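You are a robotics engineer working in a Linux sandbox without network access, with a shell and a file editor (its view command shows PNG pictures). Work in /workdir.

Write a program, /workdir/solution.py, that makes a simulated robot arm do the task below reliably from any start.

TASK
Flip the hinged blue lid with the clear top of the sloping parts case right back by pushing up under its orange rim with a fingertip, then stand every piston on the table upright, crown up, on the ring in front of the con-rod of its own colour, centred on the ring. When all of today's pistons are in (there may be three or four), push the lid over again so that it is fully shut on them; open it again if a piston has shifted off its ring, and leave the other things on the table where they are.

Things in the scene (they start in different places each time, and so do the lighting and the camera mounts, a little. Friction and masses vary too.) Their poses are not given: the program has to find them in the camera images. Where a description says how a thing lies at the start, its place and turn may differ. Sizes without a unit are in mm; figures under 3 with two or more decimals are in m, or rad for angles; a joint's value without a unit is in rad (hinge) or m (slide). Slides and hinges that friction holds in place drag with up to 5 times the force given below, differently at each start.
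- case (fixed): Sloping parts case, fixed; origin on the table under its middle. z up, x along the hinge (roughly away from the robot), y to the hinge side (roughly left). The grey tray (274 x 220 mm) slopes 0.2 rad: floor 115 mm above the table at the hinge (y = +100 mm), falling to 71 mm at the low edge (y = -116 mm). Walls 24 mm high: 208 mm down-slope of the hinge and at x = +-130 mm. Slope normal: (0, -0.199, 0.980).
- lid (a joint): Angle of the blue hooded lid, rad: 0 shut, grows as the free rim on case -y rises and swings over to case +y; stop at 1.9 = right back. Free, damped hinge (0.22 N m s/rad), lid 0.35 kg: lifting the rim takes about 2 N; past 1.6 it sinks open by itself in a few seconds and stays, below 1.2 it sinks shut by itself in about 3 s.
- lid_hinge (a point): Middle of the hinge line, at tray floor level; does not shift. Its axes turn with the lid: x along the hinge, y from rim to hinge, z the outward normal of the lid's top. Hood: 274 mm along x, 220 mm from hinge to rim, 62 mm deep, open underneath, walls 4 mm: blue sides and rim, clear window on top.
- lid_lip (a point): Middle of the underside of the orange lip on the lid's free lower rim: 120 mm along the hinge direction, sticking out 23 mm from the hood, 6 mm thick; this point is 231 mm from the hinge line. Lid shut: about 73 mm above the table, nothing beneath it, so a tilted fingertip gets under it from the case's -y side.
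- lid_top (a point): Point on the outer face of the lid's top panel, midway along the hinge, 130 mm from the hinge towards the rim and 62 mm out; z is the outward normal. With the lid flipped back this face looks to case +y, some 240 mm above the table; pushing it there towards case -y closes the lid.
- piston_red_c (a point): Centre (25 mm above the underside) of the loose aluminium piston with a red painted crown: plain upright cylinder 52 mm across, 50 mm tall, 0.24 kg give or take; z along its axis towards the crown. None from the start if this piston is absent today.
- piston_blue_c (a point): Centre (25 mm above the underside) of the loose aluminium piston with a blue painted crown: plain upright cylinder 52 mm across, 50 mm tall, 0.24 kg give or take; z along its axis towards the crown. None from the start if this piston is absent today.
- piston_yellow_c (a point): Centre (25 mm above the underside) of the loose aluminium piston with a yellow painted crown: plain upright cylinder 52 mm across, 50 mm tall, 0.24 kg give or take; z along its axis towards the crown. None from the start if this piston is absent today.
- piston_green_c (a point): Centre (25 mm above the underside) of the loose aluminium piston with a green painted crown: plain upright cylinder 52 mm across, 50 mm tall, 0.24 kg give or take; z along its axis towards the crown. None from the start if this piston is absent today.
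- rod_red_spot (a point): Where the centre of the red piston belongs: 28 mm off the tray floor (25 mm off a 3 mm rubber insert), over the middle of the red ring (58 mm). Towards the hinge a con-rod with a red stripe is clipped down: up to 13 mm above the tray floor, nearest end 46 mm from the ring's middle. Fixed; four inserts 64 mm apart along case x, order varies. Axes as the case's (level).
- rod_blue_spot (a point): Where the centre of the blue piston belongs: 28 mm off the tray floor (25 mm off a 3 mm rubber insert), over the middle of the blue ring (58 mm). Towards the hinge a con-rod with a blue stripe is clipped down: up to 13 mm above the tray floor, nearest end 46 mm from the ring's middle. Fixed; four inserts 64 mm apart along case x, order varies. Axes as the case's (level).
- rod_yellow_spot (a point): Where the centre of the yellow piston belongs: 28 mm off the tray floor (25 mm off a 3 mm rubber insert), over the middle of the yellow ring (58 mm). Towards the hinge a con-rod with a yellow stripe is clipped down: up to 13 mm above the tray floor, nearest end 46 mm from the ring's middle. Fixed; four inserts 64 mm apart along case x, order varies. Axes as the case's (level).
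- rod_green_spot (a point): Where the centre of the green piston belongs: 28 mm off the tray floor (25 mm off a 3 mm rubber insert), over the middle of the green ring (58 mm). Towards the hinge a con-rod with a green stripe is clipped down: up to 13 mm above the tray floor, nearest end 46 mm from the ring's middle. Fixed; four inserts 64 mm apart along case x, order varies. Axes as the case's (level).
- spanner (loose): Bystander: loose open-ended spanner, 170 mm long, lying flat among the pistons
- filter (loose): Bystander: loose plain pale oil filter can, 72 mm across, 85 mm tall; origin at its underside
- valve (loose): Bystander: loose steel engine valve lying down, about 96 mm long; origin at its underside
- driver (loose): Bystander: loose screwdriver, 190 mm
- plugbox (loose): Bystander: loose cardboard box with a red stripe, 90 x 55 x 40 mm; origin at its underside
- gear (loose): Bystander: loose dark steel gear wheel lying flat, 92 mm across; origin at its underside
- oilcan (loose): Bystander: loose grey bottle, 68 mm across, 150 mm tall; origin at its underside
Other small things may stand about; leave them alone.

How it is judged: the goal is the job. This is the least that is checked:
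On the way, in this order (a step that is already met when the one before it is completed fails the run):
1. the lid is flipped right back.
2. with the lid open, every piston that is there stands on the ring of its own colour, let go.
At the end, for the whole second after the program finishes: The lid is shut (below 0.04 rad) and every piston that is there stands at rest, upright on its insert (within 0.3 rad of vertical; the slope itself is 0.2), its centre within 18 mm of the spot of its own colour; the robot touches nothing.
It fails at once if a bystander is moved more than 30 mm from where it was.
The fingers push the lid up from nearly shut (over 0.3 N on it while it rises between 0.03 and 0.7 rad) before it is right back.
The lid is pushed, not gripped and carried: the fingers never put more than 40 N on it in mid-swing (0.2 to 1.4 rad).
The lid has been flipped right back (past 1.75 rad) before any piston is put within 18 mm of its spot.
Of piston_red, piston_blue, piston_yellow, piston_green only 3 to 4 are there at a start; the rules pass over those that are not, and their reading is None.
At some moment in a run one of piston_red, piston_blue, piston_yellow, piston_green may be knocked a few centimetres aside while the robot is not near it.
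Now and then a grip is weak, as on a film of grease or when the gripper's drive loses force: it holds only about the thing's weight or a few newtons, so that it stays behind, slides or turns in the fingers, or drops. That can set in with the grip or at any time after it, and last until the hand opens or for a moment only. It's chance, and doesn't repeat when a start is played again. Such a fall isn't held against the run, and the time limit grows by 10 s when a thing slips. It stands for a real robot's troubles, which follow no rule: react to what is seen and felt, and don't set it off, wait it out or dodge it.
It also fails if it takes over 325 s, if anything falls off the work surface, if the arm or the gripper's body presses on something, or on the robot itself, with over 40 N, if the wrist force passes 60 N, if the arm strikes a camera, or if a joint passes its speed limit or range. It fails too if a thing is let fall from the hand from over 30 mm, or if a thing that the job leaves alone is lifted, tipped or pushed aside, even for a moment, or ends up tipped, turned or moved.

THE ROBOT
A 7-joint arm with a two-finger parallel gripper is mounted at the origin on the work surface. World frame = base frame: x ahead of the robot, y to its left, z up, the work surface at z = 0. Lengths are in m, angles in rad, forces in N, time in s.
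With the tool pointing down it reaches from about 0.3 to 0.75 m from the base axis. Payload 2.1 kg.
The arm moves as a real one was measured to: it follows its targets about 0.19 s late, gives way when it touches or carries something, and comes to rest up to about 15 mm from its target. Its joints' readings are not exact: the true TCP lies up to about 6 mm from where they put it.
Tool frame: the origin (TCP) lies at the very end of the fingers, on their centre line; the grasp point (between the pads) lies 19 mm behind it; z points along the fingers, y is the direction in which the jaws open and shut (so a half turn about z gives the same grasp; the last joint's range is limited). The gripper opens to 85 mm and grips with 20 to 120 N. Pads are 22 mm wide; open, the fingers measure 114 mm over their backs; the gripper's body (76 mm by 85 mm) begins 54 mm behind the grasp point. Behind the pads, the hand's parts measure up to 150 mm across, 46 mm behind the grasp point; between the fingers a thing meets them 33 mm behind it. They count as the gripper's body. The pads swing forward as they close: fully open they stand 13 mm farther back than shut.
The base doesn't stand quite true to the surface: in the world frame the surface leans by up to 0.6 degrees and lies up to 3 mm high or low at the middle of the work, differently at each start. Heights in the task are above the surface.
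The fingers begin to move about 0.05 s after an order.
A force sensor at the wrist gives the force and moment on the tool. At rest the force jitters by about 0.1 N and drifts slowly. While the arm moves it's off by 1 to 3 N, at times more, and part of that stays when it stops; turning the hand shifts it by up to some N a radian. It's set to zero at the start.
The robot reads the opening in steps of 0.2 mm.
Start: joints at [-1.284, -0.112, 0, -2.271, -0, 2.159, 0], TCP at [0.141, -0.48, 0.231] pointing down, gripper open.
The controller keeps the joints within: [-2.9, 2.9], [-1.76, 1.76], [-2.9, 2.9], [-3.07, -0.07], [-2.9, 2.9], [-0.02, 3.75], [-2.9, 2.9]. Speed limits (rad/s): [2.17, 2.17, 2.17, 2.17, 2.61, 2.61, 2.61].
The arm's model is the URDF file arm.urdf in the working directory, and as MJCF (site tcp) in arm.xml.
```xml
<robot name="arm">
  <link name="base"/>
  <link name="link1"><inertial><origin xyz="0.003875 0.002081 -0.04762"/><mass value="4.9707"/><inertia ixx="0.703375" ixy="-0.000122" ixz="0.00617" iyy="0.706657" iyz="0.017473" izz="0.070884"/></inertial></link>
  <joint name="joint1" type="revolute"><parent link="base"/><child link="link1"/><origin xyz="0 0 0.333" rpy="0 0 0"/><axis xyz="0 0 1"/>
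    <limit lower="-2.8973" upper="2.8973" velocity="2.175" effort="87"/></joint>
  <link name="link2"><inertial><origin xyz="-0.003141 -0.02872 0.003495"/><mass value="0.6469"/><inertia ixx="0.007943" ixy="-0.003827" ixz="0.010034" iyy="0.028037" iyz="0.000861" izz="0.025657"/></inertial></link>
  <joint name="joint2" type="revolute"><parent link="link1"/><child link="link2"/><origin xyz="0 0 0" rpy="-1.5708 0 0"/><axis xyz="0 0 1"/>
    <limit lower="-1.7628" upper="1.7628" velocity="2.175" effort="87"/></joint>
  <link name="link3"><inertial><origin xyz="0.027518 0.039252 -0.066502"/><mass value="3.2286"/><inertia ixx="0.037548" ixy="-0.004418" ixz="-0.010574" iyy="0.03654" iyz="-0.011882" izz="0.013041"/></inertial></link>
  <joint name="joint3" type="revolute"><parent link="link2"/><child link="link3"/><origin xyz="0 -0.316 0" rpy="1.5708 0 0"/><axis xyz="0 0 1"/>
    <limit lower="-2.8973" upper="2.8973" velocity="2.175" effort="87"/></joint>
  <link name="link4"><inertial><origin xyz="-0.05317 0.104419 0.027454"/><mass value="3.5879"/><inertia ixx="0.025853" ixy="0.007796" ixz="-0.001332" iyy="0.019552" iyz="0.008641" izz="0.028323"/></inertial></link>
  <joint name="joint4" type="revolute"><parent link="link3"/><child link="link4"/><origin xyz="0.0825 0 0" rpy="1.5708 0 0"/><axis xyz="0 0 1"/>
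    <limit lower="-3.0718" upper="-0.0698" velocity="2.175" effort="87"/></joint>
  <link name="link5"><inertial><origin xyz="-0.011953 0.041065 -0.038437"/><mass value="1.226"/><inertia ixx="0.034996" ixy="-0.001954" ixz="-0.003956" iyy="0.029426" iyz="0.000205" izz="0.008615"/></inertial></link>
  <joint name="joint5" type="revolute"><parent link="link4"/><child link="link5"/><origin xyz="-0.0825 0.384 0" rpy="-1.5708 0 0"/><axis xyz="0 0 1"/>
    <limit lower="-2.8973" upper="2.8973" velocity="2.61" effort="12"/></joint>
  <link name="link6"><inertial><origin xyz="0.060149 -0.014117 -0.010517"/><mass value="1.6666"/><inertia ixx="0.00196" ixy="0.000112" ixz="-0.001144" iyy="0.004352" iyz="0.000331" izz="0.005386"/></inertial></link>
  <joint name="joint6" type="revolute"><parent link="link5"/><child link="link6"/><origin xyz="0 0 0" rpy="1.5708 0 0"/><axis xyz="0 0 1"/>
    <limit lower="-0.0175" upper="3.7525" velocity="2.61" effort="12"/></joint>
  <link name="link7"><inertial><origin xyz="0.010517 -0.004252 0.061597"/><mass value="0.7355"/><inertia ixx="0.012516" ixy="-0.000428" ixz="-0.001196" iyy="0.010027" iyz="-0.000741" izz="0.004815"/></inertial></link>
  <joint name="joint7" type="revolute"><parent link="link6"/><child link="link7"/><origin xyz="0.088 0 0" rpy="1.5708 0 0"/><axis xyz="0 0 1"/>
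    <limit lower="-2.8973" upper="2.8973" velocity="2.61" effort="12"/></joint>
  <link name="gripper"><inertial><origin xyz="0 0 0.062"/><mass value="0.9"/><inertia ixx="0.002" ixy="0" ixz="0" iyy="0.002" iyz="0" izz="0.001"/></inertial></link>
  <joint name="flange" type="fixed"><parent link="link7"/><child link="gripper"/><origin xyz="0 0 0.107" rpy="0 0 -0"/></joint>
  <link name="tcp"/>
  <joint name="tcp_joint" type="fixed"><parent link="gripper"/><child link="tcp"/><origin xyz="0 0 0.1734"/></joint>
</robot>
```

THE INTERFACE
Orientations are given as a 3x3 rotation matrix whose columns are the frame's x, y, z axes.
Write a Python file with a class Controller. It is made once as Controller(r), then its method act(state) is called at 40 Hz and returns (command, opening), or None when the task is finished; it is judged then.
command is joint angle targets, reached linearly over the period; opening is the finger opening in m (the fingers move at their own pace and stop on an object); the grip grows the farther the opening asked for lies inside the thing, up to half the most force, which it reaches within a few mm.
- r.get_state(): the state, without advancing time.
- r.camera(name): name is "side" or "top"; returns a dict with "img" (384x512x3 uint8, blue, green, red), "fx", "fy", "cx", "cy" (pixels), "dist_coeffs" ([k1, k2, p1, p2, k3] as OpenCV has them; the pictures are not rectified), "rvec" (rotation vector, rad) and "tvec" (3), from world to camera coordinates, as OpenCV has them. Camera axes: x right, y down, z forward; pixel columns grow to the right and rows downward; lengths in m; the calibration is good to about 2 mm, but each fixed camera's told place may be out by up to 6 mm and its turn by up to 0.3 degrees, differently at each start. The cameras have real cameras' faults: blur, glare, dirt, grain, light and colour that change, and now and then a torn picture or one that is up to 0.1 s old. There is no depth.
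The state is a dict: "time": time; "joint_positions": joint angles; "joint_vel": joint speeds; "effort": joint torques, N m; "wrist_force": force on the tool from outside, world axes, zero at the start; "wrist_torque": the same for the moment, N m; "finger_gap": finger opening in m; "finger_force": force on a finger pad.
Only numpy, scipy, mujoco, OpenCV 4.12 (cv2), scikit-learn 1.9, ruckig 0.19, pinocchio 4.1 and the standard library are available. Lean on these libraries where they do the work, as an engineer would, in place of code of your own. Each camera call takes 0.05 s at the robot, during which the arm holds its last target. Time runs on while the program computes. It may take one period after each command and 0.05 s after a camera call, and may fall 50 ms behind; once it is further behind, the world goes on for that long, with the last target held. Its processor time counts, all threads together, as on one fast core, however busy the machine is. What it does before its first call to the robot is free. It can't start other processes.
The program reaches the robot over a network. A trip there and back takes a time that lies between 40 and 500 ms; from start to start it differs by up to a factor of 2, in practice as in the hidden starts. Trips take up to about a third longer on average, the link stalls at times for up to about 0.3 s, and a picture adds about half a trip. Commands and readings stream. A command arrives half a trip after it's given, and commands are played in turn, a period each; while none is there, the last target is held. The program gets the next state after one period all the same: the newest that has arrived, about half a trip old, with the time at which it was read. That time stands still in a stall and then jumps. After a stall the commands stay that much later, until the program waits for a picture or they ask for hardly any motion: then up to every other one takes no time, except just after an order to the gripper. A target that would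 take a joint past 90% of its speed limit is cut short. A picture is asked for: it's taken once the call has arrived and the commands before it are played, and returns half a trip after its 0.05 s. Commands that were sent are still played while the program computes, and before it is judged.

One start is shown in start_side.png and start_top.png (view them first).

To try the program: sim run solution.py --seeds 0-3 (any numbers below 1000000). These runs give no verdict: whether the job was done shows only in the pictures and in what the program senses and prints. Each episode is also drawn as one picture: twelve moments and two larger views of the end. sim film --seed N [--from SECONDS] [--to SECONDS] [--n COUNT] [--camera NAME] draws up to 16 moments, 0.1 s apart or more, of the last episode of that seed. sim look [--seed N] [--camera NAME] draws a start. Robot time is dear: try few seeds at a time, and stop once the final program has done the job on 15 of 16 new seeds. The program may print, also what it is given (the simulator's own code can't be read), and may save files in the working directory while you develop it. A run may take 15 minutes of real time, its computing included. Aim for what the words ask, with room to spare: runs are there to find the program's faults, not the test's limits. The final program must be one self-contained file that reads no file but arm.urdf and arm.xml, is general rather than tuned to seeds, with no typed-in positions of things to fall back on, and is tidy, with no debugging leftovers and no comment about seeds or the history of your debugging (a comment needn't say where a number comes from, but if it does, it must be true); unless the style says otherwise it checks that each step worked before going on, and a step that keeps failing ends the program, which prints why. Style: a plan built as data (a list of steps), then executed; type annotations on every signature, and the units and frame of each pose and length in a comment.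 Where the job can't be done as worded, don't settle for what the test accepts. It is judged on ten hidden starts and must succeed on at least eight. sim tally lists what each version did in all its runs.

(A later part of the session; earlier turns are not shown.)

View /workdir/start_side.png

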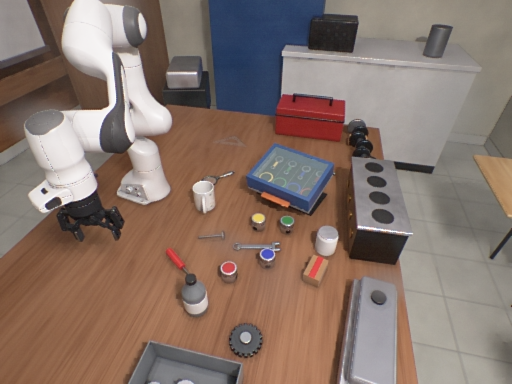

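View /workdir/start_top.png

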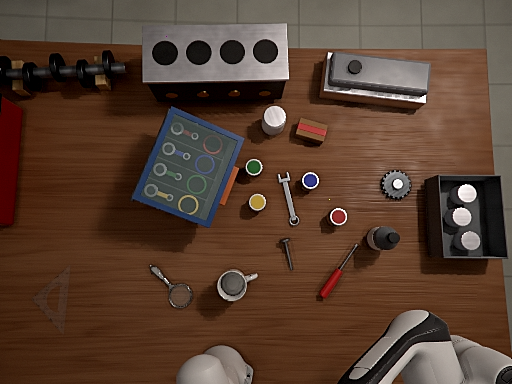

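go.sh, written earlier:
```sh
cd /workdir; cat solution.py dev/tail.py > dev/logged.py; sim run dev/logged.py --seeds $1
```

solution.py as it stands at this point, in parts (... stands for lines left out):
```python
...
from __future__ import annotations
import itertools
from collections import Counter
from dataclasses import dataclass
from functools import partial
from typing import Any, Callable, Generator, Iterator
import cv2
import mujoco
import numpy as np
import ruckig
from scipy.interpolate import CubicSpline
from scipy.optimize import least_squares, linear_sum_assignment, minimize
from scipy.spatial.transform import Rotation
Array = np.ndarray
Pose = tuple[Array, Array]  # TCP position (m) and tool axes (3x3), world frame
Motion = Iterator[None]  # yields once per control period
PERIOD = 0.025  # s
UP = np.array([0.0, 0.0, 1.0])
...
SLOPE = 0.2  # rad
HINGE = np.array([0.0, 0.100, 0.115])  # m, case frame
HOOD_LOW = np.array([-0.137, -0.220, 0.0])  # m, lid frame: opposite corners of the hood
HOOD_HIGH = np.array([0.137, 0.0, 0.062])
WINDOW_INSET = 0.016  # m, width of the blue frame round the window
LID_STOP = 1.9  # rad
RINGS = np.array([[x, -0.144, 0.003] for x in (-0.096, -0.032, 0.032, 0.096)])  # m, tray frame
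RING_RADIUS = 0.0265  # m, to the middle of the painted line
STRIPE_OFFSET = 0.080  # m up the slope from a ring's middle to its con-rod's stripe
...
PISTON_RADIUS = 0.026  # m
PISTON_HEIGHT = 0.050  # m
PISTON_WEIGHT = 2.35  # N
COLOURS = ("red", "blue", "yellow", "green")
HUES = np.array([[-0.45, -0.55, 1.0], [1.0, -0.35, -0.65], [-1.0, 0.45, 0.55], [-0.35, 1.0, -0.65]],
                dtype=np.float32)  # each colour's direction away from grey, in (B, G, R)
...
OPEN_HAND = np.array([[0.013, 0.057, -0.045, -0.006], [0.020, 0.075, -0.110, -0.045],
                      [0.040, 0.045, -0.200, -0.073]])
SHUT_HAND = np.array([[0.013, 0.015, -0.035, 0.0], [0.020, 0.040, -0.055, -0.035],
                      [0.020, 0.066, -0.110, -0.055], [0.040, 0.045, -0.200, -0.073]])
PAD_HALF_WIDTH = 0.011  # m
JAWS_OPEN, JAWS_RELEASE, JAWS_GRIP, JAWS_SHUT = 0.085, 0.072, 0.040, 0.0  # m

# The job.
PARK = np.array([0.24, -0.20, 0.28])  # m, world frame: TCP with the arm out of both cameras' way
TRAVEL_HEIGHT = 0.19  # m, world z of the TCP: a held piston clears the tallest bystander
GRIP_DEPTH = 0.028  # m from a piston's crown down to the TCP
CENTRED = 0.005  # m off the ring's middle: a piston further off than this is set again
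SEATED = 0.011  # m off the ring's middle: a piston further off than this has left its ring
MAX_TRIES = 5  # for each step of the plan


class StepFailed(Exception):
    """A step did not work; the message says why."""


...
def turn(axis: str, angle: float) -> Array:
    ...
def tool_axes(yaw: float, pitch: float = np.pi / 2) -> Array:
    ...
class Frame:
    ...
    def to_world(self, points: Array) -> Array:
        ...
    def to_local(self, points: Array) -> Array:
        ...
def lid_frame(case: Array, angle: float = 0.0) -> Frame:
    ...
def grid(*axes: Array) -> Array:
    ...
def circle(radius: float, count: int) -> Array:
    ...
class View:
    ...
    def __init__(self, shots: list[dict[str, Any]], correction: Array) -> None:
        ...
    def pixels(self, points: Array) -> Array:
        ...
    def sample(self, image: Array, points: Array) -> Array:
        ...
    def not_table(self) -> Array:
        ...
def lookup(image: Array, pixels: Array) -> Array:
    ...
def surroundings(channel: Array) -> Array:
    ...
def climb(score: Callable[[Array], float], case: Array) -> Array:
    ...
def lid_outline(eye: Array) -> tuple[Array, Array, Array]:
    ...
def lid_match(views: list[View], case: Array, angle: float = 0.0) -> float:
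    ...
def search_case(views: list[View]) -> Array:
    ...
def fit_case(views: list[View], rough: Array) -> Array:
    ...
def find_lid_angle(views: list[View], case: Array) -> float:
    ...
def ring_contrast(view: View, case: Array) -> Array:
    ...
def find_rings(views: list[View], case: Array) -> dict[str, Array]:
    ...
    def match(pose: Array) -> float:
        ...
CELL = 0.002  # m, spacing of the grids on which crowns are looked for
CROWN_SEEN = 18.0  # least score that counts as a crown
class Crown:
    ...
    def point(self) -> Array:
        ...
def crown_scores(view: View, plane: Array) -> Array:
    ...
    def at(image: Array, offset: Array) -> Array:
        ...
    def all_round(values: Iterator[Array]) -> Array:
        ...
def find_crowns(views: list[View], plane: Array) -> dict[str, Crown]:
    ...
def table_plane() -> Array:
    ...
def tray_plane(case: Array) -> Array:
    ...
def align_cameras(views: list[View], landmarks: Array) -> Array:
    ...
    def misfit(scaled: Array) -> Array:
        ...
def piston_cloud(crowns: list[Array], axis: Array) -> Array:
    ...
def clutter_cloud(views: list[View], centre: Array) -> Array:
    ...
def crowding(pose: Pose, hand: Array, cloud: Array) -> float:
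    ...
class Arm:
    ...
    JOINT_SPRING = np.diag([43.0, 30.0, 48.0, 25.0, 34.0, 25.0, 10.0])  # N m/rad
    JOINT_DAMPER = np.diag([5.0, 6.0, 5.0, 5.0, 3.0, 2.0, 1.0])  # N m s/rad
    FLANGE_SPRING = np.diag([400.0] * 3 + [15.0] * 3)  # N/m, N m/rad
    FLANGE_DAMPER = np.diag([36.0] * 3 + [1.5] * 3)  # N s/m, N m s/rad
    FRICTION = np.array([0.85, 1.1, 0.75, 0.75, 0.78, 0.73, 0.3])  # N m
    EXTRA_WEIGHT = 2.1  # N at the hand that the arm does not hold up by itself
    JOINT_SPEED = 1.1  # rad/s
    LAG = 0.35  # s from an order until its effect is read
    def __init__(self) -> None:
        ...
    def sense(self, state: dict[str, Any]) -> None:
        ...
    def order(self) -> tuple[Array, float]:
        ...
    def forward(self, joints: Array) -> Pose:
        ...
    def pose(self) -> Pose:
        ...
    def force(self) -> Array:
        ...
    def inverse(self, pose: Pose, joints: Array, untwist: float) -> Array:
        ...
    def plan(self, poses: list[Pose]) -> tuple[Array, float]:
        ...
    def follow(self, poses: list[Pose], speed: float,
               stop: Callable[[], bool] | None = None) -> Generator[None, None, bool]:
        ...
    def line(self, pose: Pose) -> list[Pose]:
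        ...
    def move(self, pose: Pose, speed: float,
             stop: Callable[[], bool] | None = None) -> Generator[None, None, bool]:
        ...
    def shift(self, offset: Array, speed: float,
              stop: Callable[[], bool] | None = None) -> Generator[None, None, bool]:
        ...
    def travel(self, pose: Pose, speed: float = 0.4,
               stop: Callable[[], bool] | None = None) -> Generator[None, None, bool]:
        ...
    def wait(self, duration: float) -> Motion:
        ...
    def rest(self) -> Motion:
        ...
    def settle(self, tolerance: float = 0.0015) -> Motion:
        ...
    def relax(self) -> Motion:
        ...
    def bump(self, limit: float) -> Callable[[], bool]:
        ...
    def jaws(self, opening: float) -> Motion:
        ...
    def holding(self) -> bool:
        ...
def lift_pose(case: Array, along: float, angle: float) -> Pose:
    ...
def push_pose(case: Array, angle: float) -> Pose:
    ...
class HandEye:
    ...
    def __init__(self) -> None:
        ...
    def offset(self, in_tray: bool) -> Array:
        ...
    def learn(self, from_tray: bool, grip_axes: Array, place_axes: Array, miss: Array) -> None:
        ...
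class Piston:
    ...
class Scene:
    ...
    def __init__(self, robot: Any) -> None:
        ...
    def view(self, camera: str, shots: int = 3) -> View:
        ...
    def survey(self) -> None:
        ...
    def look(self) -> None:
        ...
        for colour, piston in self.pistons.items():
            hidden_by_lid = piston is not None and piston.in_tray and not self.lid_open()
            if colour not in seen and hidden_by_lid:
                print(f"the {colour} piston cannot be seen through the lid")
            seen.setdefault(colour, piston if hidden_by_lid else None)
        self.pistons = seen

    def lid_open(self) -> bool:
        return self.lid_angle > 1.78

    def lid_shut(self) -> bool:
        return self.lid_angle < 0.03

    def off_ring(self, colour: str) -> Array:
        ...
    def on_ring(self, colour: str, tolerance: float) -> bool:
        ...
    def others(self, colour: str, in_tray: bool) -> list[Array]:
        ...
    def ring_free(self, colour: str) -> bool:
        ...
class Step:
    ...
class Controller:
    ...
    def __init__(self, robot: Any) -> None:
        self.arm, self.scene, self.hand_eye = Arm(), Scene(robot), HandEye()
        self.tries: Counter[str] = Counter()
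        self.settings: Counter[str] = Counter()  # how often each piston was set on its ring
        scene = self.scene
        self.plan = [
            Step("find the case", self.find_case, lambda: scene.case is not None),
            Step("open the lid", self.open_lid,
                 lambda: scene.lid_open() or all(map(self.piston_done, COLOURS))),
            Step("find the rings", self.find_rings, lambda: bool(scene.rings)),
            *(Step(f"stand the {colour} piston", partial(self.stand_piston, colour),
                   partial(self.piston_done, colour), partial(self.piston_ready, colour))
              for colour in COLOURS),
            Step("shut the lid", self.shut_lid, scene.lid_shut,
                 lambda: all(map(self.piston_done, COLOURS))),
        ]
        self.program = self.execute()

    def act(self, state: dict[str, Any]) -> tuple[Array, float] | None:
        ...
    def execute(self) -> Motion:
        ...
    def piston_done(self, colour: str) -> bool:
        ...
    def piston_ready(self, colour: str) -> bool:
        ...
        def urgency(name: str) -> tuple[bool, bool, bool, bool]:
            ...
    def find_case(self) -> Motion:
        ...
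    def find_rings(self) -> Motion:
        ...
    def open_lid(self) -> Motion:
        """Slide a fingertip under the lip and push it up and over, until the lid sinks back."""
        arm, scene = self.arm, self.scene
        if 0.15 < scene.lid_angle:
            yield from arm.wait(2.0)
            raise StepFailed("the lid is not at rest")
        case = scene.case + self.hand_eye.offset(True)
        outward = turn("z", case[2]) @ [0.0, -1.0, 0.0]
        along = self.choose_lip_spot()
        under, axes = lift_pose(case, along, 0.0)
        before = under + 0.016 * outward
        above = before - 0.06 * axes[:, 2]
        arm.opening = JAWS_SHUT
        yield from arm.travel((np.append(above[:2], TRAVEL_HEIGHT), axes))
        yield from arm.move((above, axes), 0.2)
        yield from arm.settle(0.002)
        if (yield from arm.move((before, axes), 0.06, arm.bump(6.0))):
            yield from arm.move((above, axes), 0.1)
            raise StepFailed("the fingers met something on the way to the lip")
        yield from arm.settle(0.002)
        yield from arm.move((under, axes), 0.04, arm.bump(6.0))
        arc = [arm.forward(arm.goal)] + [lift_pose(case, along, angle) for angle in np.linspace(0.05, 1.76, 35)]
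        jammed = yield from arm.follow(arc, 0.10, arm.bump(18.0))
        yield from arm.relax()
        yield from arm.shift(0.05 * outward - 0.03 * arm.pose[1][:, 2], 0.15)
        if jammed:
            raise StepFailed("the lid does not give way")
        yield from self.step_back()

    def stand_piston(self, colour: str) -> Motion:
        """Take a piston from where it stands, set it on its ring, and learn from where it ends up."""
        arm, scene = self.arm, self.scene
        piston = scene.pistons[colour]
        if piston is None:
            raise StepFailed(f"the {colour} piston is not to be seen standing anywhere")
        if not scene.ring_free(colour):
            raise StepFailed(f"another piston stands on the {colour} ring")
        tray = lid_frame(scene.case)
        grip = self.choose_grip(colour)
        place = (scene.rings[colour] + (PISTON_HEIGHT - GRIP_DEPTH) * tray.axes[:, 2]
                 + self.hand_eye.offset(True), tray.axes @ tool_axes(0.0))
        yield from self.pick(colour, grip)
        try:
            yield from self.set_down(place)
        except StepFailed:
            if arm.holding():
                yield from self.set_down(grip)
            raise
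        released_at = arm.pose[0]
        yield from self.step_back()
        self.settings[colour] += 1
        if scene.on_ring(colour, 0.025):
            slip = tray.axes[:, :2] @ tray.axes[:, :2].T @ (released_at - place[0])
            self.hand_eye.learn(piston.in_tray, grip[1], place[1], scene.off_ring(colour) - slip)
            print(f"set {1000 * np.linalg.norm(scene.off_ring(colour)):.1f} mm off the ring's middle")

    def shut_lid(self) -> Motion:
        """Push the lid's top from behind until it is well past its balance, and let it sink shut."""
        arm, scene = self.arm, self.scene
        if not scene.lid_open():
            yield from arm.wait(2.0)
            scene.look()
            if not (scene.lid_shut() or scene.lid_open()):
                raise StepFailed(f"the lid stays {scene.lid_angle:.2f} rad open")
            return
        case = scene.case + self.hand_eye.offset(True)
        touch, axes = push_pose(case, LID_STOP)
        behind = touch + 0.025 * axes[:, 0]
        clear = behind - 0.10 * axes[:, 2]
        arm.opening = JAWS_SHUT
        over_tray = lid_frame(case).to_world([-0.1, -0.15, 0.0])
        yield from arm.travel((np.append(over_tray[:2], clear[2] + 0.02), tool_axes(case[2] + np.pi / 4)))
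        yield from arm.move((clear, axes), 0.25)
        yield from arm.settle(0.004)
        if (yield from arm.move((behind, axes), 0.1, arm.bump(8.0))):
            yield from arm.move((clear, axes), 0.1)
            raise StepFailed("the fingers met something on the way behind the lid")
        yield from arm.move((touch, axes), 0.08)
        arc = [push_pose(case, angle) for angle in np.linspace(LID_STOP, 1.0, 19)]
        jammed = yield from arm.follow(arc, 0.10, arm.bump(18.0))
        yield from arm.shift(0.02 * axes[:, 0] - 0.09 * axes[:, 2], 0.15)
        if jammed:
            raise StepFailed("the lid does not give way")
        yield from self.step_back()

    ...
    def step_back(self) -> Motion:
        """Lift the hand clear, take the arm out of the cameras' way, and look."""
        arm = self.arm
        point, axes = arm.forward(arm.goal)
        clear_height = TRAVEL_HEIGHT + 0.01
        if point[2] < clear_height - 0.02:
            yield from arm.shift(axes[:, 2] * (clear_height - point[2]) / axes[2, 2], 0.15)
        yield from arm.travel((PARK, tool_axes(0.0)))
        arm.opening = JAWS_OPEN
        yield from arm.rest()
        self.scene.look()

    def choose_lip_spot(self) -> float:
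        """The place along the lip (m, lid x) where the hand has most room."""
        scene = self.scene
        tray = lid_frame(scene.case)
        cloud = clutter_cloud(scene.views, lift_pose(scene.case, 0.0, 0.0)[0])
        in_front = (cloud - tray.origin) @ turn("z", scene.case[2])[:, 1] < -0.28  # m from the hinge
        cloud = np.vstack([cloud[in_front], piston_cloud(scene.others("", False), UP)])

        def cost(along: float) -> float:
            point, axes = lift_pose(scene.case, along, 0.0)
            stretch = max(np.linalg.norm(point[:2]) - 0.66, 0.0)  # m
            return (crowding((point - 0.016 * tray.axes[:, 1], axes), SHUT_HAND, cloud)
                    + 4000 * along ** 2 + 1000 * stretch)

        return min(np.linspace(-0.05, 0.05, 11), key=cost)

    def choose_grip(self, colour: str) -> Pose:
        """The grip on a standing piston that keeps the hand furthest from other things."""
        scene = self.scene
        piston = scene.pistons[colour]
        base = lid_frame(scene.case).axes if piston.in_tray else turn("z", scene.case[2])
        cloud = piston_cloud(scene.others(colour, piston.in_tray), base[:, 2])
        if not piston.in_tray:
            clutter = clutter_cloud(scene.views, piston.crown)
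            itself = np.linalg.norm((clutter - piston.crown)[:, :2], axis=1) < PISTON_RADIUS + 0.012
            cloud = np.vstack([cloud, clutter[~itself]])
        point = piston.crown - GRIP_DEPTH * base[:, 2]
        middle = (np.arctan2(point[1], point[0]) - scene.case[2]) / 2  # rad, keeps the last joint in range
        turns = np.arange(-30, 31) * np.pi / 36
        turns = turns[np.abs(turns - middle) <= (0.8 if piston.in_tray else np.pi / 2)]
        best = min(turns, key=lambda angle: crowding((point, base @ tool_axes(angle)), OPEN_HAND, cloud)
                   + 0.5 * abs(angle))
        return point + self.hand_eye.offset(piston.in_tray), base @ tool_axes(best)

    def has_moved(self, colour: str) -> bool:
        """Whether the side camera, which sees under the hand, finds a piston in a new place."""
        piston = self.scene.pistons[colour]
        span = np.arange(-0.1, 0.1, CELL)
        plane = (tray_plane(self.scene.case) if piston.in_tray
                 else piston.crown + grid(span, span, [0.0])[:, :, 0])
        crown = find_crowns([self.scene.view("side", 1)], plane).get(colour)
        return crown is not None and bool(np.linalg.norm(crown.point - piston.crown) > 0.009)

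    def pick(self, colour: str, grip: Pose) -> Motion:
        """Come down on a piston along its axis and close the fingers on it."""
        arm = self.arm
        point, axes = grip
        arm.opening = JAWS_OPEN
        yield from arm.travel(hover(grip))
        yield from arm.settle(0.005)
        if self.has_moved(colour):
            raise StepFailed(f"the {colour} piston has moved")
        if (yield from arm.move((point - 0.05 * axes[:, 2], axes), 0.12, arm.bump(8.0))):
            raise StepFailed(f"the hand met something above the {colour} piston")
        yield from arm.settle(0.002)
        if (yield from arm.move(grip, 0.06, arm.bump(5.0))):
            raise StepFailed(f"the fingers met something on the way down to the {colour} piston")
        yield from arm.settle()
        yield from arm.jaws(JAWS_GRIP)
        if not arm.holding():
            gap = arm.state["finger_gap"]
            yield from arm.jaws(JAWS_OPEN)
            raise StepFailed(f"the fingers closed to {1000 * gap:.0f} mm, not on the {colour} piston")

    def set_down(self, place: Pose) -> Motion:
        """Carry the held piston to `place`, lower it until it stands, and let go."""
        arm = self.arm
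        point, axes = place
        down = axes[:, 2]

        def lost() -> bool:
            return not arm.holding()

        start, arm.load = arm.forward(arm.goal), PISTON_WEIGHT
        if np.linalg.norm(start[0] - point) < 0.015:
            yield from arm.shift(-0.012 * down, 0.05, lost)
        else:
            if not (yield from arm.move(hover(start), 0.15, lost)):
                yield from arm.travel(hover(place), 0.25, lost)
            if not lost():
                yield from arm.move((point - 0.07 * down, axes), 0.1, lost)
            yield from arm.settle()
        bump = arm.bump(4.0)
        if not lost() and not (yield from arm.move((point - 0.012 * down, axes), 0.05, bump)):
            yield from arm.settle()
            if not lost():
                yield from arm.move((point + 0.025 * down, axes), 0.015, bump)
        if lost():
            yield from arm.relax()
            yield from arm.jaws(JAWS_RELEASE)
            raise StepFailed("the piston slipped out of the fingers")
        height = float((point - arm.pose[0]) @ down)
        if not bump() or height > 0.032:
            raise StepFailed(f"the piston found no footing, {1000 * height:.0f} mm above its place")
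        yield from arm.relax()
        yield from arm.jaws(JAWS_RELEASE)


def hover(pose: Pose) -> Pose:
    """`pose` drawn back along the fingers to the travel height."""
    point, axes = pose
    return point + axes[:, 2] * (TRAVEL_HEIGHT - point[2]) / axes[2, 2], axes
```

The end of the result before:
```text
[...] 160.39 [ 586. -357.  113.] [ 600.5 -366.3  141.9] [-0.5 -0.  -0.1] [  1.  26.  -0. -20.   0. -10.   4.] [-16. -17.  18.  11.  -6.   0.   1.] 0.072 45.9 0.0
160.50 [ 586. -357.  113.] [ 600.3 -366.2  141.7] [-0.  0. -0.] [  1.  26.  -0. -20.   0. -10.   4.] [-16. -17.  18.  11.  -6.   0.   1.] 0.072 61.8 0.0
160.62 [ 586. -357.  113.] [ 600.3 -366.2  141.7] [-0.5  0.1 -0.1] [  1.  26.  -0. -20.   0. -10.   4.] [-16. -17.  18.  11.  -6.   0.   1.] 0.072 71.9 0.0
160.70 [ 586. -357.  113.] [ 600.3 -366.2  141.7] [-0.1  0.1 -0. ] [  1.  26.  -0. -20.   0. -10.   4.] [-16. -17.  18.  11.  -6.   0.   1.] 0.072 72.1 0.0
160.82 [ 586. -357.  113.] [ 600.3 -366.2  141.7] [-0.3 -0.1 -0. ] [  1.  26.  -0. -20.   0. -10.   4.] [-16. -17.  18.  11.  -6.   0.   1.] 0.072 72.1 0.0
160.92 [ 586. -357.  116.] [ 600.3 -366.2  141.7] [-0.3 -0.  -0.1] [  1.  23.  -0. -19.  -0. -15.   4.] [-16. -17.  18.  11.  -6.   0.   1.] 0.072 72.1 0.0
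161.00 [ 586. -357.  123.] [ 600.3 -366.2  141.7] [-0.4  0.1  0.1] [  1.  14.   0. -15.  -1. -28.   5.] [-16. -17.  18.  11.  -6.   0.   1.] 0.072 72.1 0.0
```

```bash
cd /workdir; cat > dev/tq.py <<'E'
import sys,pickle;sys.path.insert(0,'/workdir')
from solution import *
np.set_printoptions(suppress=True,linewidth=220,precision=3)
log=pickle.load(open(sys.argv[1],'rb'))[0];a=Arm()
for i in range(1,len(log)):
    if log[i][3]==.072 and log[i-1][3]==.04:
        F=np.array([l[0]['wrist_force'] for l in log[i-60:i]]);M=np.array([l[0]['wrist_torque'] for l in log[i-60:i]]);k=F[:,2].argmax();p,R=a.forward(log[i][0]['joint_positions'])
        print(log[i][0]['time'],p,(F[k]-F[:10].mean(0))@R,(M[k]-M[:10].mean(0))@R,(F[-1]-F[:10].mean(0))@R,(M[-1]-M[:10].mean(0))@R)
E
python dev/tq.py dev/runs/*25980.pkl;python dev/tq.py dev/runs/*25981.pkl; python - <<'E'
import pickle,numpy as np
from solution import *
np.set_printoptions(suppress=True,linewidth=220,precision=3)
L=pickle.load(open('dev/e1.pkl','rb'))[0];a=Arm()
for t in (48.5,50.3,51.3):
    s=min(L,key=lambda l:abs(l[0]['time']-t))[0];R=a.forward(s['joint_positions'])[1];print(s['wrist_force']@R,s['wrist_torque']@R)
E
```

```text
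43.4167 [0.623 0.076 0.113] [-2.928  0.288 -7.519] [ 0.147 -0.769 -0.04 ] [-1.006  0.133 -2.821] [ 0.048 -0.314 -0.013]
60.8083 [0.624 0.072 0.111] [-2.613  0.137 -5.57 ] [-0.02  -0.672  0.011] [-1.636  0.194 -3.522] [-0.019 -0.306  0.022]
85.7417 [0.561 0.068 0.11 ] [-1.204 -0.114 -7.998] [ 0.142 -0.276 -0.009] [-1.879 -0.435 -4.462] [ 0.15  -0.529 -0.02 ]
106.925 [0.497 0.061 0.128] [ -1.363  -0.29  -10.879] [ 0.03  -0.898 -0.003] [ 0.806 -0.089  0.218] [ 0.017  0.394 -0.006]
124.075 [0.496 0.065 0.111] [ -4.974   0.617 -12.058] [ 0.065 -1.314 -0.024] [-1.681  0.227 -4.449] [-0.034 -0.509 -0.018]
147.6833 [0.687 0.073 0.112] [-1.805 -0.095 -4.39 ] [ 0.164 -0.623 -0.032] [-1.476 -0.045 -3.598] [ 0.101 -0.392 -0.013]
164.4583 [0.69  0.074 0.111] [-2.404 -0.309 -6.63 ] [ 0.11  -0.617 -0.038] [-1.649  0.007 -4.745] [ 0.035 -0.463 -0.028]
44.475 [0.578 0.125 0.112] [-3.703  0.078 -7.789] [ 0.165 -0.921 -0.017] [-1.83  -0.123 -3.182] [ 0.112 -0.402 -0.002]
77.1417 [ 0.436 -0.32   0.023] [-1.65  -3.437 -7.068] [ 0.73  -0.344 -0.011] [-0.483 -0.778 -3.069] [ 0.175 -0.096  0.004]
98.275 [0.578 0.123 0.113] [-1.922  0.111 -5.254] [ 0.031 -0.57  -0.009] [-1.027 -0.308 -3.837] [ 0.109 -0.373 -0.017]
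123.225 [0.516 0.108 0.114] [-4.202  0.055 -9.275] [ 0.148 -1.101 -0.054] [-2.18  -0.187 -3.553] [ 0.173 -0.468 -0.022]
148.4 [0.641 0.138 0.114] [ -3.334  -1.517 -11.265] [ 0.275 -0.837  0.026] [-1.548 -0.602 -4.33 ] [ 0.059 -0.388  0.007]
171.6667 [0.452 0.095 0.113] [-2.586 -0.02  -5.627] [ 0.083 -0.683 -0.025] [-2.576 -0.045 -5.338] [ 0.102 -0.673 -0.028]
[ 0.059 -0.441  0.376] [-0.06  -0.151 -0.002]
[-0.1   -3.132 -6.449] [ 0.679  0.032 -0.022]
[  0.351  -4.793 -11.543] [ 1.236  0.149 -0.031]
```

```bash
cd /workdir; python - <<'E'
s=open('solution.py').read()
def rep(a,b):
    global s
    assert s.count(a)==1,a
    s=s.replace(a,b)
old=s[s.index("    def has_moved(self"):s.index("def hover(")]
new='''    def pick(self, colour: str, grip: Pose) -> Motion:
        """Come down on a piston along its axis and close the fingers on it."""
        arm = self.arm
        point, axes = grip
        arm.opening = JAWS_OPEN
        yield from arm.travel(hover(grip))
        yield from arm.settle(0.005)
        if moved := self.scene.find_moved(colour):
            raise StepFailed(f"the {moved} piston has moved")
        if (yield from arm.move((point - 0.05 * axes[:, 2], axes), 0.12, arm.bump(8.0))):
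            raise StepFailed(f"the hand met something above the {colour} piston")
        yield from arm.settle(0.002)
        if (yield from arm.move(grip, 0.06, arm.bump(5.0))):
            raise StepFailed(f"the fingers met something on the way down to the {colour} piston")
        yield from arm.settle(0.002)
        yield from arm.jaws(JAWS_GRIP)
        if not arm.holding():
            gap = arm.state["finger_gap"]
            yield from arm.jaws(JAWS_OPEN)
            raise StepFailed(f"the fingers closed to {1000 * gap:.0f} mm, not on the {colour} piston")

    def carry(self, pose: Pose, speed: float, far: bool = False,
              stop: Callable[[], bool] = lambda: False) -> Generator[None, None, bool]:
        """Move the held piston to `pose` at up to `speed` (m/s); True if `stop` cut it short."""
        arm = self.arm
        arm.load = PISTON_WEIGHT
        stopped = yield from (arm.travel if far else arm.move)(pose, speed, lambda: stop() or not arm.holding())
        if not arm.holding():
            yield from self.let_go()
            raise StepFailed("the piston slipped out of the fingers")
        return stopped

    def bring_over(self, place: Pose) -> Motion:
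        """Carry the held piston to just above `place`, over the top of everything unless it is near."""
        start = self.arm.forward(self.arm.goal)
        if np.linalg.norm(start[0] - place[0]) < 0.015:
            yield from self.carry(drawn_back(start, 0.012), 0.05)
        else:
            yield from self.carry(hover(start), 0.15)
            yield from self.carry(hover(place), 0.25, far=True)
            yield from self.carry(drawn_back(place, 0.07), 0.1)
        yield from self.arm.settle()

    def touch_down(self, place: Pose) -> Generator[None, None, float]:
        """Lower the held piston until something bears it; returns how far above `place` that is (m)."""
        arm = self.arm
        down, hanging = place[1][:, 2], arm.force

        def borne() -> bool:
            return bool((hanging - arm.force) @ down > 3.0)

        if not (yield from self.carry(drawn_back(place, 0.012), 0.04, stop=borne)):
            yield from arm.settle()
        for _ in range(3):
            yield from self.carry(drawn_back(place, -0.025), 0.015, stop=borne)
            yield from arm.wait(arm.LAG)
            if borne():
                return float((place[0] - arm.pose[0]) @ down)
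        raise StepFailed("nothing bears the piston where it is to stand")

    def set_in_tray(self, colour: str, place: Pose) -> Motion:
        """Stand the held piston at `place`; if it catches on a wall or a neighbour, try a little aside."""
        scene = self.scene
        across = lid_frame(scene.case).axes[:, 0]
        yield from self.bring_over(place)
        height = yield from self.touch_down(place)
        if height > CAUGHT:
            if height < BLOCKED:
                side = -np.sign(lid_frame(scene.case).to_local(place[0])[0])
            else:
                nearest = min(scene.others(colour, True), key=lambda crown: np.linalg.norm(crown - place[0]),
                              default=place[0])
                side = np.sign((place[0] - nearest) @ across)
            yield from self.carry(drawn_back(place, height + 0.008), 0.05)
            aside = (place[0] + 0.005 * side * across, place[1])
            yield from self.carry(drawn_back(aside, height + 0.008), 0.05)
            yield from self.arm.settle()
            height = yield from self.touch_down(aside)
        if height > BLOCKED:
            raise StepFailed(f"something is in the way, {1000 * height:.0f} mm above the {colour} ring")
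        yield from self.let_go()

    def let_go(self) -> Motion:
        yield from self.arm.rest()
        yield from self.arm.relax()
        yield from self.arm.jaws(JAWS_RELEASE)


def drawn_back(pose: Pose, distance: float) -> Pose:
    """`pose` drawn back along the fingers by `distance` (m)."""
    return pose[0] - distance * pose[1][:, 2], pose[1]


'''
s=s.replace(old,new)
rep("""            yield from self.set_down(place)
        except StepFailed:
            if arm.holding():
                yield from self.set_down(grip)
""","""            yield from self.set_in_tray(colour, place)
        except StepFailed:
            if arm.holding():
                yield from self.bring_over(grip)
                yield from self.touch_down(grip)
                yield from self.let_go()
""")
rep("MAX_TRIES =","""CAUGHT = 0.011  # m above its place: a piston that stops higher may have caught on the tray's wall
BLOCKED = 0.034  # m above its place: a piston that stops higher rests on another one
MAX_TRIES =""")
rep("    def lid_open(self)",'''    def find_moved(self, colour: str) -> str | None:
        """With the hand above a piston: its colour if it has moved, or that of one in the tray that has."""
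        views = [self.view(camera, 1) for camera in self.corrections]
        crowns = find_crowns(views, tray_plane(self.case))
        if not self.pistons[colour].in_tray:
            span = np.arange(-0.13, 0.13, CELL)
            around = find_crowns(views, self.pistons[colour].crown + grid(span, span, [0.0])[:, :, 0])
            crowns |= {name: crown for name, crown in around.items() if name == colour}
        for name, crown in crowns.items():
            piston = self.pistons.get(name)
            if piston and np.linalg.norm(crown.point - piston.crown) > 0.012:
                return name
        return None

    def lid_open(self)''')
rep("""        best = min(turns, key=lambda angle: crowding((point, base @ tool_axes(angle)), OPEN_HAND, cloud)
                   + 0.5 * abs(angle))
""","""        # Gripping the first piston crosswise shows the hand-eye offset along both axes.
        liked = 0.0 if piston.in_tray or self.settings else np.pi / 2  # rad
        best = min(turns, key=lambda angle: crowding((point, base @ tool_axes(angle)), OPEN_HAND, cloud)
                   + 1.5 * abs(abs(angle) - liked))
""")
# lip depth
rep("""        case = scene.case + self.hand_eye.offset(True)
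        outward = turn("z", case[2]) @ [0.0, -1.0, 0.0]
""","""        outward = turn("z", scene.case[2]) @ [0.0, -1.0, 0.0]
        case = scene.case + self.hand_eye.offset(True) - self.lip_reach * outward
""")
rep("""            yield from arm.move((above, axes), 0.1)
""","""            self.lip_reach -= 0.006
            yield from arm.move((above, axes), 0.1)
""")
rep("""        yield from arm.relax()
        yield from arm.shift(0.05 * outward - 0.03 * arm.pose[1][:, 2], 0.15)
        if jammed:
            raise StepFailed("the lid does not give way")
        yield from self.step_back()
""","""        yield from arm.rest()
        yield from arm.relax()
        yield from arm.shift(0.035 * outward - 0.05 * arm.pose[1][:, 2], 0.15)
        if jammed:
            self.lip_reach -= 0.007
            raise StepFailed("the lid does not give way")
        yield from self.step_back()
        if scene.lid_shut():
            self.lip_reach += 0.005
""")
rep("        scene = self.scene\n        self.plan","        self.lip_reach = 0.0  # m further under the lip, after a try that missed it or jammed\n        scene = self.scene\n        self.plan")
open('solution.py','w').write(s)
E
time bash dev/go.sh 2-9 > dev/out2.txt; cut -c1-200 dev/out2.txt
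```

```text
seed 2: ran (128.27 s, 2.4 s of it while the program computed)
  peaks (forces smoothed over 0.04 s; joint_speed as a share of its limit): {'wrist_N': 8.63, 'joint_speed': 0.51}
  printed:
      0.0 s: find the case
          lid 0.005 {'red': [0.517, -0.108], 'yellow': [0.548, -0.253], 'green': [0.472, -0.369]} [0. 0. 0. 0.]
      0.2 s: open the lid
          lid 1.900 {'red': [0.517, -0.108], 'yellow': [0.547, -0.253], 'green': [0.472, -0.369]} [0. 0. 0. 0.]
     22.6 s: find the rings
     23.6 s: stand the red piston
          lid 1.900 {'red': [6.0, 5.0], 'yellow': [0.548, -0.253], 'green': [0.472, -0.369]} [0. 0. 0. 0.]
    set 8.2 mm off the ring's middle
     46.0 s: stand the red piston
          lid 1.900 {'red': [-1.0, -1.0], 'yellow': [0.547, -0.253], 'green': [0.444, -0.335]} [-2.9 -4.3 -3.4 -4. ]
    set 1.2 mm off the ring's middle
     62.8 s: stand the yellow piston
          lid 1.900 {'red': [-1.0, -1.0], 'yellow': [-1.0, 0.0], 'green': [0.444, -0.335]} [-2.9 -4.3 -3.4 -4.1]
    set 0.6 mm off the ring's middle
     87.2 s: stand the green piston
          lid 1.900 {'red': [-1.0, -1.0], 'yellow': [-1.0, 0.0], 'green': [-2.0, -2.0]} [-3.2 -4.4 -3.4 -4.6]
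    set 3.1 mm off the ring's middle
    111.2 s: shut the lid
          lid 0.005 {'red': [-1.0, -1.0], 'yellow': [-1.0, 0.0], 'green': [-1.0, -2.0]} [-4.  -4.4 -2.8 -4.1]
    done: 3 pistons stand on their rings and the lid is shut
    /workdir/dev/runs/1799217703_2921.pkl
seed 3: ran (143.93 s, 2.29 s of it while the program computed)
  peaks (forces smoothed over 0.04 s; joint_speed as a share of its limit): {'wrist_N': 8.9, 'joint_speed': 0.51}
  printed:
      0.0 s: find the case
          lid 0.000 {'red': [0.487, -0.434], 'blue': [0.402, -0.153], 'yellow': [0.596, -0.108], 'green': [0.534, -0.313]} [0. 0. 0. 0.]
      0.1 s: open the lid
          lid 1.895 {'red': [0.487, -0.434], 'blue': [0.402, -0.153], 'yellow': [0.596, -0.108], 'green': [0.534, -0.313]} [0. 0. 0. 0.]
     24.3 s: find the rings
     25.7 s: stand the red piston
          lid 1.895 {'red': [3.0, 2.0], 'blue': [0.402, -0.153], 'yellow': [0.596, -0.108], 'green': [0.517, -0.267]} [0. 0. 0. 0.]
    set 3.9 mm off the ring's middle
     49.1 s: stand the green piston
          lid 1.895 {'red': [3.0, 2.0], 'blue': [0.402, -0.153], 'yellow': [0.596, -0.108], 'green': [-4.0, -1.0]} [ 0.1 -2.3  0.1 -2.5]
    set 4.1 mm off the ring's middle
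     74.1 s: stand the blue piston
          lid 1.895 {'red': [3.0, 2.0], 'blue': [2.0, -1.0], 'yellow': [0.596, -0.108], 'green': [-4.0, -1.0]} [-2.  -3.4  0.8 -1.9]
    set 1.9 mm off the ring's middle
     99.0 s: stand the yellow piston
          lid 1.895 {'red': [3.0, 2.0], 'blue': [2.0, -1.0], 'green': [-4.0, -1.0], 'yellow': [-0.0, -0.0]} [-0.9 -3.5  0.6 -1.9]
    set 0.4 mm off the ring's middle
    125.1 s: shut the lid
          lid 0.000 {'blue': [2.0, -1.0], 'green': [-4.0, -1.0], 'red': [3.0, 2.0], 'yellow': [-0.0, -0.0]} [-0.9 -3.5  0.6 -2. ]
    done: 4 pistons stand on their rings and the lid is shut
    /workdir/dev/runs/1799217726_2923.pkl
seed 4: ran (138.81 s, 2.74 s of it while the program computed)
  peaks (forces smoothed over 0.04 s; joint_speed as a share of its limit): {'wrist_N': 7.32, 'joint_speed': 0.5}
  printed:
      0.0 s: find the case
          lid 0.000 {'red': [0.655, 0.002], 'blue': [0.542, -0.284], 'yellow': [0.469, -0.328], 'green': [0.45, -0.087]} [0. 0. 0. 0.]
      0.1 s: open the lid
          lid 1.895 {'red': [0.655, 0.002], 'blue': [0.542, -0.283], 'yellow': [0.469, -0.328], 'green': [0.45, -0.087]} [0. 0. 0. 0.]
     23.6 s: find the rings
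     24.8 s: stand the red piston
          lid 1.895 {'red': [-4.0, -1.0], 'blue': [0.542, -0.283], 'yellow': [0.469, -0.328], 'green': [0.45, -0.087]} [0. 0. 0. 0.]
    set 4.1 mm off the ring's middle
     47.1 s: stand the yellow piston
          lid 1.895 {'red': [-4.0, -1.0], 'blue': [0.542, -0.283], 'yellow': [1.0, -1.0], 'green': [0.45, -0.087]} [2.  1.2 2.4 0.5]
    set 1.2 mm off the ring's middle
     71.2 s: stand the blue piston
          lid 1.895 {'red': [-4.0, -1.0], 'blue': [1.0, -1.0], 'yellow': [1.0, -1.0], 'green': [0.45, -0.087]} [1.1 1.4 1.6 0.9]
    set 1.5 mm off the ring's middle
     96.0 s: stand the green piston
          lid 1.895 {'red': [-4.0, -1.0], 'blue': [1.0, -1.0], 'yellow': [1.0, -1.0], 'green': [-0.0, -0.0]} [1.4 1.4 1.5 1.2]
    set 0.3 mm off the ring's middle
    120.6 s: shut the lid
          lid 0.005 {'red': [-4.0, -1.0], 'blue': [2.0, -1.0], 'yellow': [1.0, -1.0], 'green': [-0.0, -0.0]} [1.5 1.3 1.5 1.1]
    done: 4 pistons stand on their rings and the lid is shut
    /workdir/dev/runs/1799217721_2924.pkl
seed 5: ran (135.87 s, 2.93 s of it while the program computed)
  peaks (forces smoothed over 0.04 s; joint_speed as a share of its limit): {'wrist_N': 10.06, 'joint_speed': 0.49}
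  printed:
      0.0 s: find the case
          lid 0.005 {'red': [0.575, -0.078], 'blue': [0.421, -0.154], 'green': [0.497, -0.458]} [0. 0. 0. 0.]
      0.1 s: open the lid
          lid 1.895 {'red': [0.575, -0.078], 'blue': [0.421, -0.154], 'green': [0.497, -0.458]} [0. 0. 0. 0.]
     22.9 s: find the rings
     24.0 s: stand the blue piston
          lid 1.895 {'red': [0.575, -0.078], 'blue': [-3.0, -4.0], 'green': [0.497, -0.458]} [0. 0. 0. 0.]
    set 4.9 mm off the ring's middle
     46.6 s: stand the green piston
          lid 1.895 {'red': [0.575, -0.078], 'blue': [-3.0, -4.0], 'green': [45.0, -34.0]} [0.7 3.3 1.4 3.2]
     71.0 s: stand the green piston
          lid 1.895 {'red': [0.575, -0.078], 'blue': [-3.0, -4.0], 'green': [0.0, -0.0]} [0.7 3.3 1.4 3.2]
    set 0.3 mm off the ring's middle
     92.9 s: stand the red piston
          lid 1.895 {'red': [-1.0, -0.0], 'blue': [-3.0, -4.0], 'green': [0.0, -0.0]} [0.7 3.3 1.4 3.1]
    set 0.7 mm off the ring's middle
    117.7 s: shut the lid
          lid 0.005 {'red': [-1.0, -0.0], 'blue': [-3.0, -4.0], 'green': [0.0, 0.0]} [0.3 3.1 1.5 3. ]
    done: 3 pistons stand on their rings and the lid is shut
    /workdir/dev/runs/1799217713_2920.pkl
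seed 6: ran (152.22 s, 2.02 s of it while the program computed)
  peaks (forces smoothed over 0.04 s; joint_speed as a share of its limit): {'wrist_N': 7.23, 'joint_speed': 0.51}
  printed:
      0.0 s: find the case
          lid 0.000 {'red': [0.482, -0.358], 'blue': [0.484, -0.102], 'yellow': [0.58, -0.03], 'green': [0.556, -0.32]} [0. 0. 0. 0.]
      0.1 s: open the lid
          lid 1.895 {'red': [0.496, -0.297], 'blue': [0.484, -0.102], 'yellow': [0.58, -0.03], 'green': [0.556, -0.32]} [0. 0. 0. 0.]
     22.1 s: find the rings
     23.1 s: stand the red piston
          lid 1.895 {'red': [0.0, 4.0], 'blue': [0.484, -0.102], 'yellow': [0.58, -0.03], 'green': [0.556, -0.32]} [0. 0. 0. 0.]
    set 3.6 mm off the ring's middle
     45.9 s: stand the yellow piston
          lid 1.895 {'red': [0.0, 4.0], 'blue': [0.484, -0.102], 'yellow': [-6.0, 1.0], 'green': [0.556, -0.32]} [-1.  -3.4 -0.4 -4.3]
    set 6.0 mm off the ring's middle
     70.7 s: stand the yellow piston
          lid 1.895 {'red': [0.0, 4.0], 'blue': [0.484, -0.102], 'yellow': [-1.0, -0.0], 'green': [0.556, -0.32]} [ 2.1 -5.8  3.4 -5.9]
    set 0.9 mm off the ring's middle
     87.8 s: stand the blue piston
          lid 1.895 {'red': [0.0, 4.0], 'blue': [0.0, -0.0], 'yellow': [-1.0, -0.0], 'green': [0.556, -0.32]} [ 2.  -5.9  3.3 -6.2]
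    set 0.5 mm off the ring's middle
    111.5 s: stand the green piston
          lid 1.895 {'red': [0.0, 4.0], 'blue': [0.0, -0.0], 'yellow': [-1.0, -0.0], 'green': [3.0, -2.0]} [ 2.3 -5.9  3.2 -6.4]
    set 3.4 mm off the ring's middle
    134.4 s: shut the lid
          lid 0.005 {'red': [0.0, 4.0], 'blue': [0.0, -0.0], 'yellow': [-1.0, 0.0], 'green': [3.0, -2.0]} [ 1.  -6.9  2.1 -5.7]
    done: 4 pistons stand on their rings and the lid is shut
    /workdir/dev/runs/1799217929_15459.pkl
seed 7: ran (159.48 s, 1.93 s of it while the program computed)
  peaks (forces smoothed over 0.04 s; joint_speed as a share of its limit): {'wrist_N': 10.23, 'joint_speed': 0.48}
  printed:
      0.0 s: find the case
          lid 0.005 {'red': [0.507, -0.022], 'blue': [0.467, -0.37], 'yellow': [0.585, -0.324], 'green': [0.624, -0.034]} [0. 0. 0. 0.]
      0.1 s: open the lid
          lid 1.895 {'red': [0.507, -0.022], 'blue': [0.467, -0.37], 'yellow': [0.585, -0.324], 'green': [0.624, -0.034]} [0. 0. 0. 0.]
     23.0 s: find the rings
     24.1 s: stand the blue piston
          lid 1.895 {'red': [0.507, -0.022], 'blue': [-83.0, -39.0], 'yellow': [0.585, -0.324], 'green': [0.624, -0.034]} [0. 0. 0. 0.]
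     46.5 s: stand the blue piston
          lid 1.895 {'red': [0.507, -0.022], 'blue': [-1.0, 0.0], 'yellow': [0.585, -0.324], 'green': [0.624, -0.034]} [0. 0. 0. 0.]
    set 1.1 mm off the ring's middle
     69.1 s: stand the green piston
          lid 1.895 {'red': [0.507, -0.022], 'blue': [-1.0, 0.0], 'yellow': [0.585, -0.324], 'green': [-1.0, -1.0]} [ 0.2 -0.8  0.3 -0.9]
    set 1.0 mm off the ring's middle
     93.4 s: stand the red piston
          lid 1.895 {'red': [-2.0, -2.0], 'blue': [-1.0, 0.0], 'yellow': [0.585, -0.324], 'green': [-1.0, -1.0]} [ 0.  -0.5  0.6 -0.6]
    set 2.9 mm off the ring's middle
    116.8 s: stand the yellow piston
          lid 1.895 {'red': [-2.0, -2.0], 'blue': [-1.0, 0.0], 'yellow': [-1.0, 1.0], 'green': [-1.0, -1.0]} [ 1.5 -1.2  2.3  0.5]
    set 1.2 mm off the ring's middle
    141.5 s: shut the lid
          lid 0.005 {'red': [-2.0, -1.0], 'blue': [-1.0, 0.0], 'yellow': [-1.0, 1.0], 'green': [-1.0, -1.0]} [ 1.7 -0.8  2.9  0.2]
    done: 4 pistons stand on their rings and the lid is shut
    /workdir/dev/runs/1799217957_16571.pkl
seed 8: ran (174.4 s, 2.33 s of it while the program computed)
  peaks (forces smoothed over 0.04 s; joint_speed as a share of its limit): {'wrist_N': 6.77, 'joint_speed': 0.5}
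  printed:
      0.0 s: find the case
          lid 0.000 {'red': [0.573, -0.358], 'blue': [0.487, -0.078], 'yellow': [0.619, -0.02], 'green': [0.483, -0.391]} [0. 0. 0. 0.]
      0.1 s: open the lid
          lid 1.900 {'red': [0.573, -0.358], 'blue': [0.487, -0.078], 'yellow': [0.619, -0.019], 'green': [0.488, -0.32]} [0. 0. 0. 0.]
     23.4 s: find the rings
     24.7 s: stand the red piston
    failed: the piston slipped out of the fingers
          lid 1.900 {'red': [0.572, -0.359], 'blue': [0.487, -0.078], 'yellow': [0.619, -0.019], 'green': [0.488, -0.32]} [0. 0. 0. 0.]
     38.2 s: stand the red piston
          lid 1.900 {'red': [-1.0, -1.0], 'blue': [0.487, -0.078], 'yellow': [0.619, -0.019], 'green': [0.488, -0.32]} [0. 0. 0. 0.]
    set 1.7 mm off the ring's middle
     62.9 s: stand the green piston
          lid 1.895 {'red': [-1.0, -1.0], 'blue': [0.487, -0.078], 'yellow': [0.619, -0.019], 'green': [-0.0, -2.0]} [0.6 1.2 0.8 1.1]
    set 1.8 mm off the ring's middle
     87.4 s: stand the blue piston
          lid 1.900 {'red': [-1.0, -1.0], 'blue': [1.0, -1.0], 'yellow': [0.619, -0.019], 'green': [-0.0, -2.0]} [0.  1.5 0.8 1.7]
    set 1.6 mm off the ring's middle
    111.2 s: stand the yellow piston
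          lid 1.900 {'red': [-1.0, -1.0], 'blue': [1.0, -1.0], 'yellow': [-5.0, 0.0], 'green': [-0.0, -2.0]} [0.4 1.2 0.7 1.8]
    set 5.1 mm off the ring's middle
    136.7 s: stand the yellow piston
          lid 1.900 {'red': [-1.0, -1.0], 'blue': [1.0, -1.0], 'yellow': [-0.0, -0.0], 'green': [-0.0, -2.0]} [ 2.7 -0.8  3.6  0.8]
    set 0.6 mm off the ring's middle
    156.1 s: shut the lid
          lid 0.000 {'red': [-1.0, -1.0], 'blue': [2.0, -1.0], 'yellow': [-1.0, -0.0], 'green': [-0.0, -2.0]} [ 2.7 -0.8  3.5  0.7]
    done: 4 pistons stand on their rings and the lid is shut
    /workdir/dev/runs/1799218004_17958.pkl
seed 9: ran (174.0 s, 2.36 s of it while the program computed)
  peaks (forces smoothed over 0.04 s; joint_speed as a share of its limit): {'wrist_N': 8.75, 'joint_speed': 0.46}
  printed:
      0.0 s: find the case
          lid 0.000 {'red': [0.498, -0.025], 'blue': [0.618, -0.118], 'yellow': [0.554, -0.325], 'green': [0.458, -0.316]} [0. 0. 0. 0.]
      0.1 s: open the lid
          lid 1.900 {'red': [0.497, -0.025], 'blue': [0.618, -0.118], 'yellow': [0.554, -0.325], 'green': [0.458, -0.316]} [0. 0. 0. 0.]
     23.1 s: find the rings
     24.2 s: stand the blue piston
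          lid 1.900 {'red': [0.497, -0.025], 'blue': [5.0, 4.0], 'yellow': [0.554, -0.325], 'green': [0.405, -0.272]} [0. 0. 0. 0.]
    set 6.2 mm off the ring's middle
     46.2 s: stand the blue piston
          lid 1.900 {'red': [0.497, -0.025], 'blue': [-1.0, -0.0], 'yellow': [0.554, -0.325], 'green': [0.405, -0.272]} [-1.4 -3.7 -1.7 -3.9]
    set 0.7 mm off the ring's middle
     62.6 s: stand the yellow piston
          lid 1.900 {'red': [0.497, -0.025], 'blue': [-1.0, -0.0], 'yellow': [1.0, 0.0], 'green': [0.405, -0.272]} [-1.4 -3.8 -1.6 -4. ]
    set 1.1 mm off the ring's middle
     86.6 s: stand the red piston
          lid 1.900 {'red': [-6.0, -0.0], 'blue': [-1.0, -0.0], 'yellow': [1.0, 0.0], 'green': [0.405, -0.272]} [-1.7 -4.1 -2.3 -4.1]
    set 6.2 mm off the ring's middle
    111.9 s: stand the red piston
          lid 1.895 {'red': [-1.0, -0.0], 'blue': [-1.0, -0.0], 'yellow': [1.0, 0.0], 'green': [0.405, -0.272]} [ 0.2 -7.   0.8 -4.5]
    set 1.4 mm off the ring's middle
    131.0 s: stand the green piston
          lid 1.900 {'red': [-1.0, -1.0], 'blue': [-1.0, -0.0], 'yellow': [1.0, 0.0], 'green': [-0.0, -1.0]} [ 0.2 -7.   0.8 -4.5]
    set 1.5 mm off the ring's middle
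    155.7 s: shut the lid
    the blue piston cannot be seen through the lid
    the green piston cannot be seen through the lid
          lid 0.000 {'red': [-1.0, -2.0], 'yellow': [2.0, 0.0], 'blue': [-1.0, -0.0], 'green': [-0.0, -1.0]} [-0.2 -6.8  1.  -4.2]
    done: 4 pistons stand on their rings and the lid is shut
    /workdir/dev/runs/1799217991_18137.pkl
seed 2 drawn, picture: /workdir/pics/film_31_2.png
seed 3 drawn, picture: /workdir/pics/film_31_3.png
seed 4 drawn, picture: /workdir/pics/film_31_4.png
seed 5 drawn, picture: /workdir/pics/film_31_5.png
seed 6 drawn, picture: /workdir/pics/film_31_6.png
seed 7 drawn, picture: /workdir/pics/film_31_7.png
seed 8 drawn, picture: /workdir/pics/film_31_8.png
seed 9 drawn, picture: /workdir/pics/film_31_9.png
8 run

real	8m53.601s
user	0m0.036s
sys	0m0.041s
```

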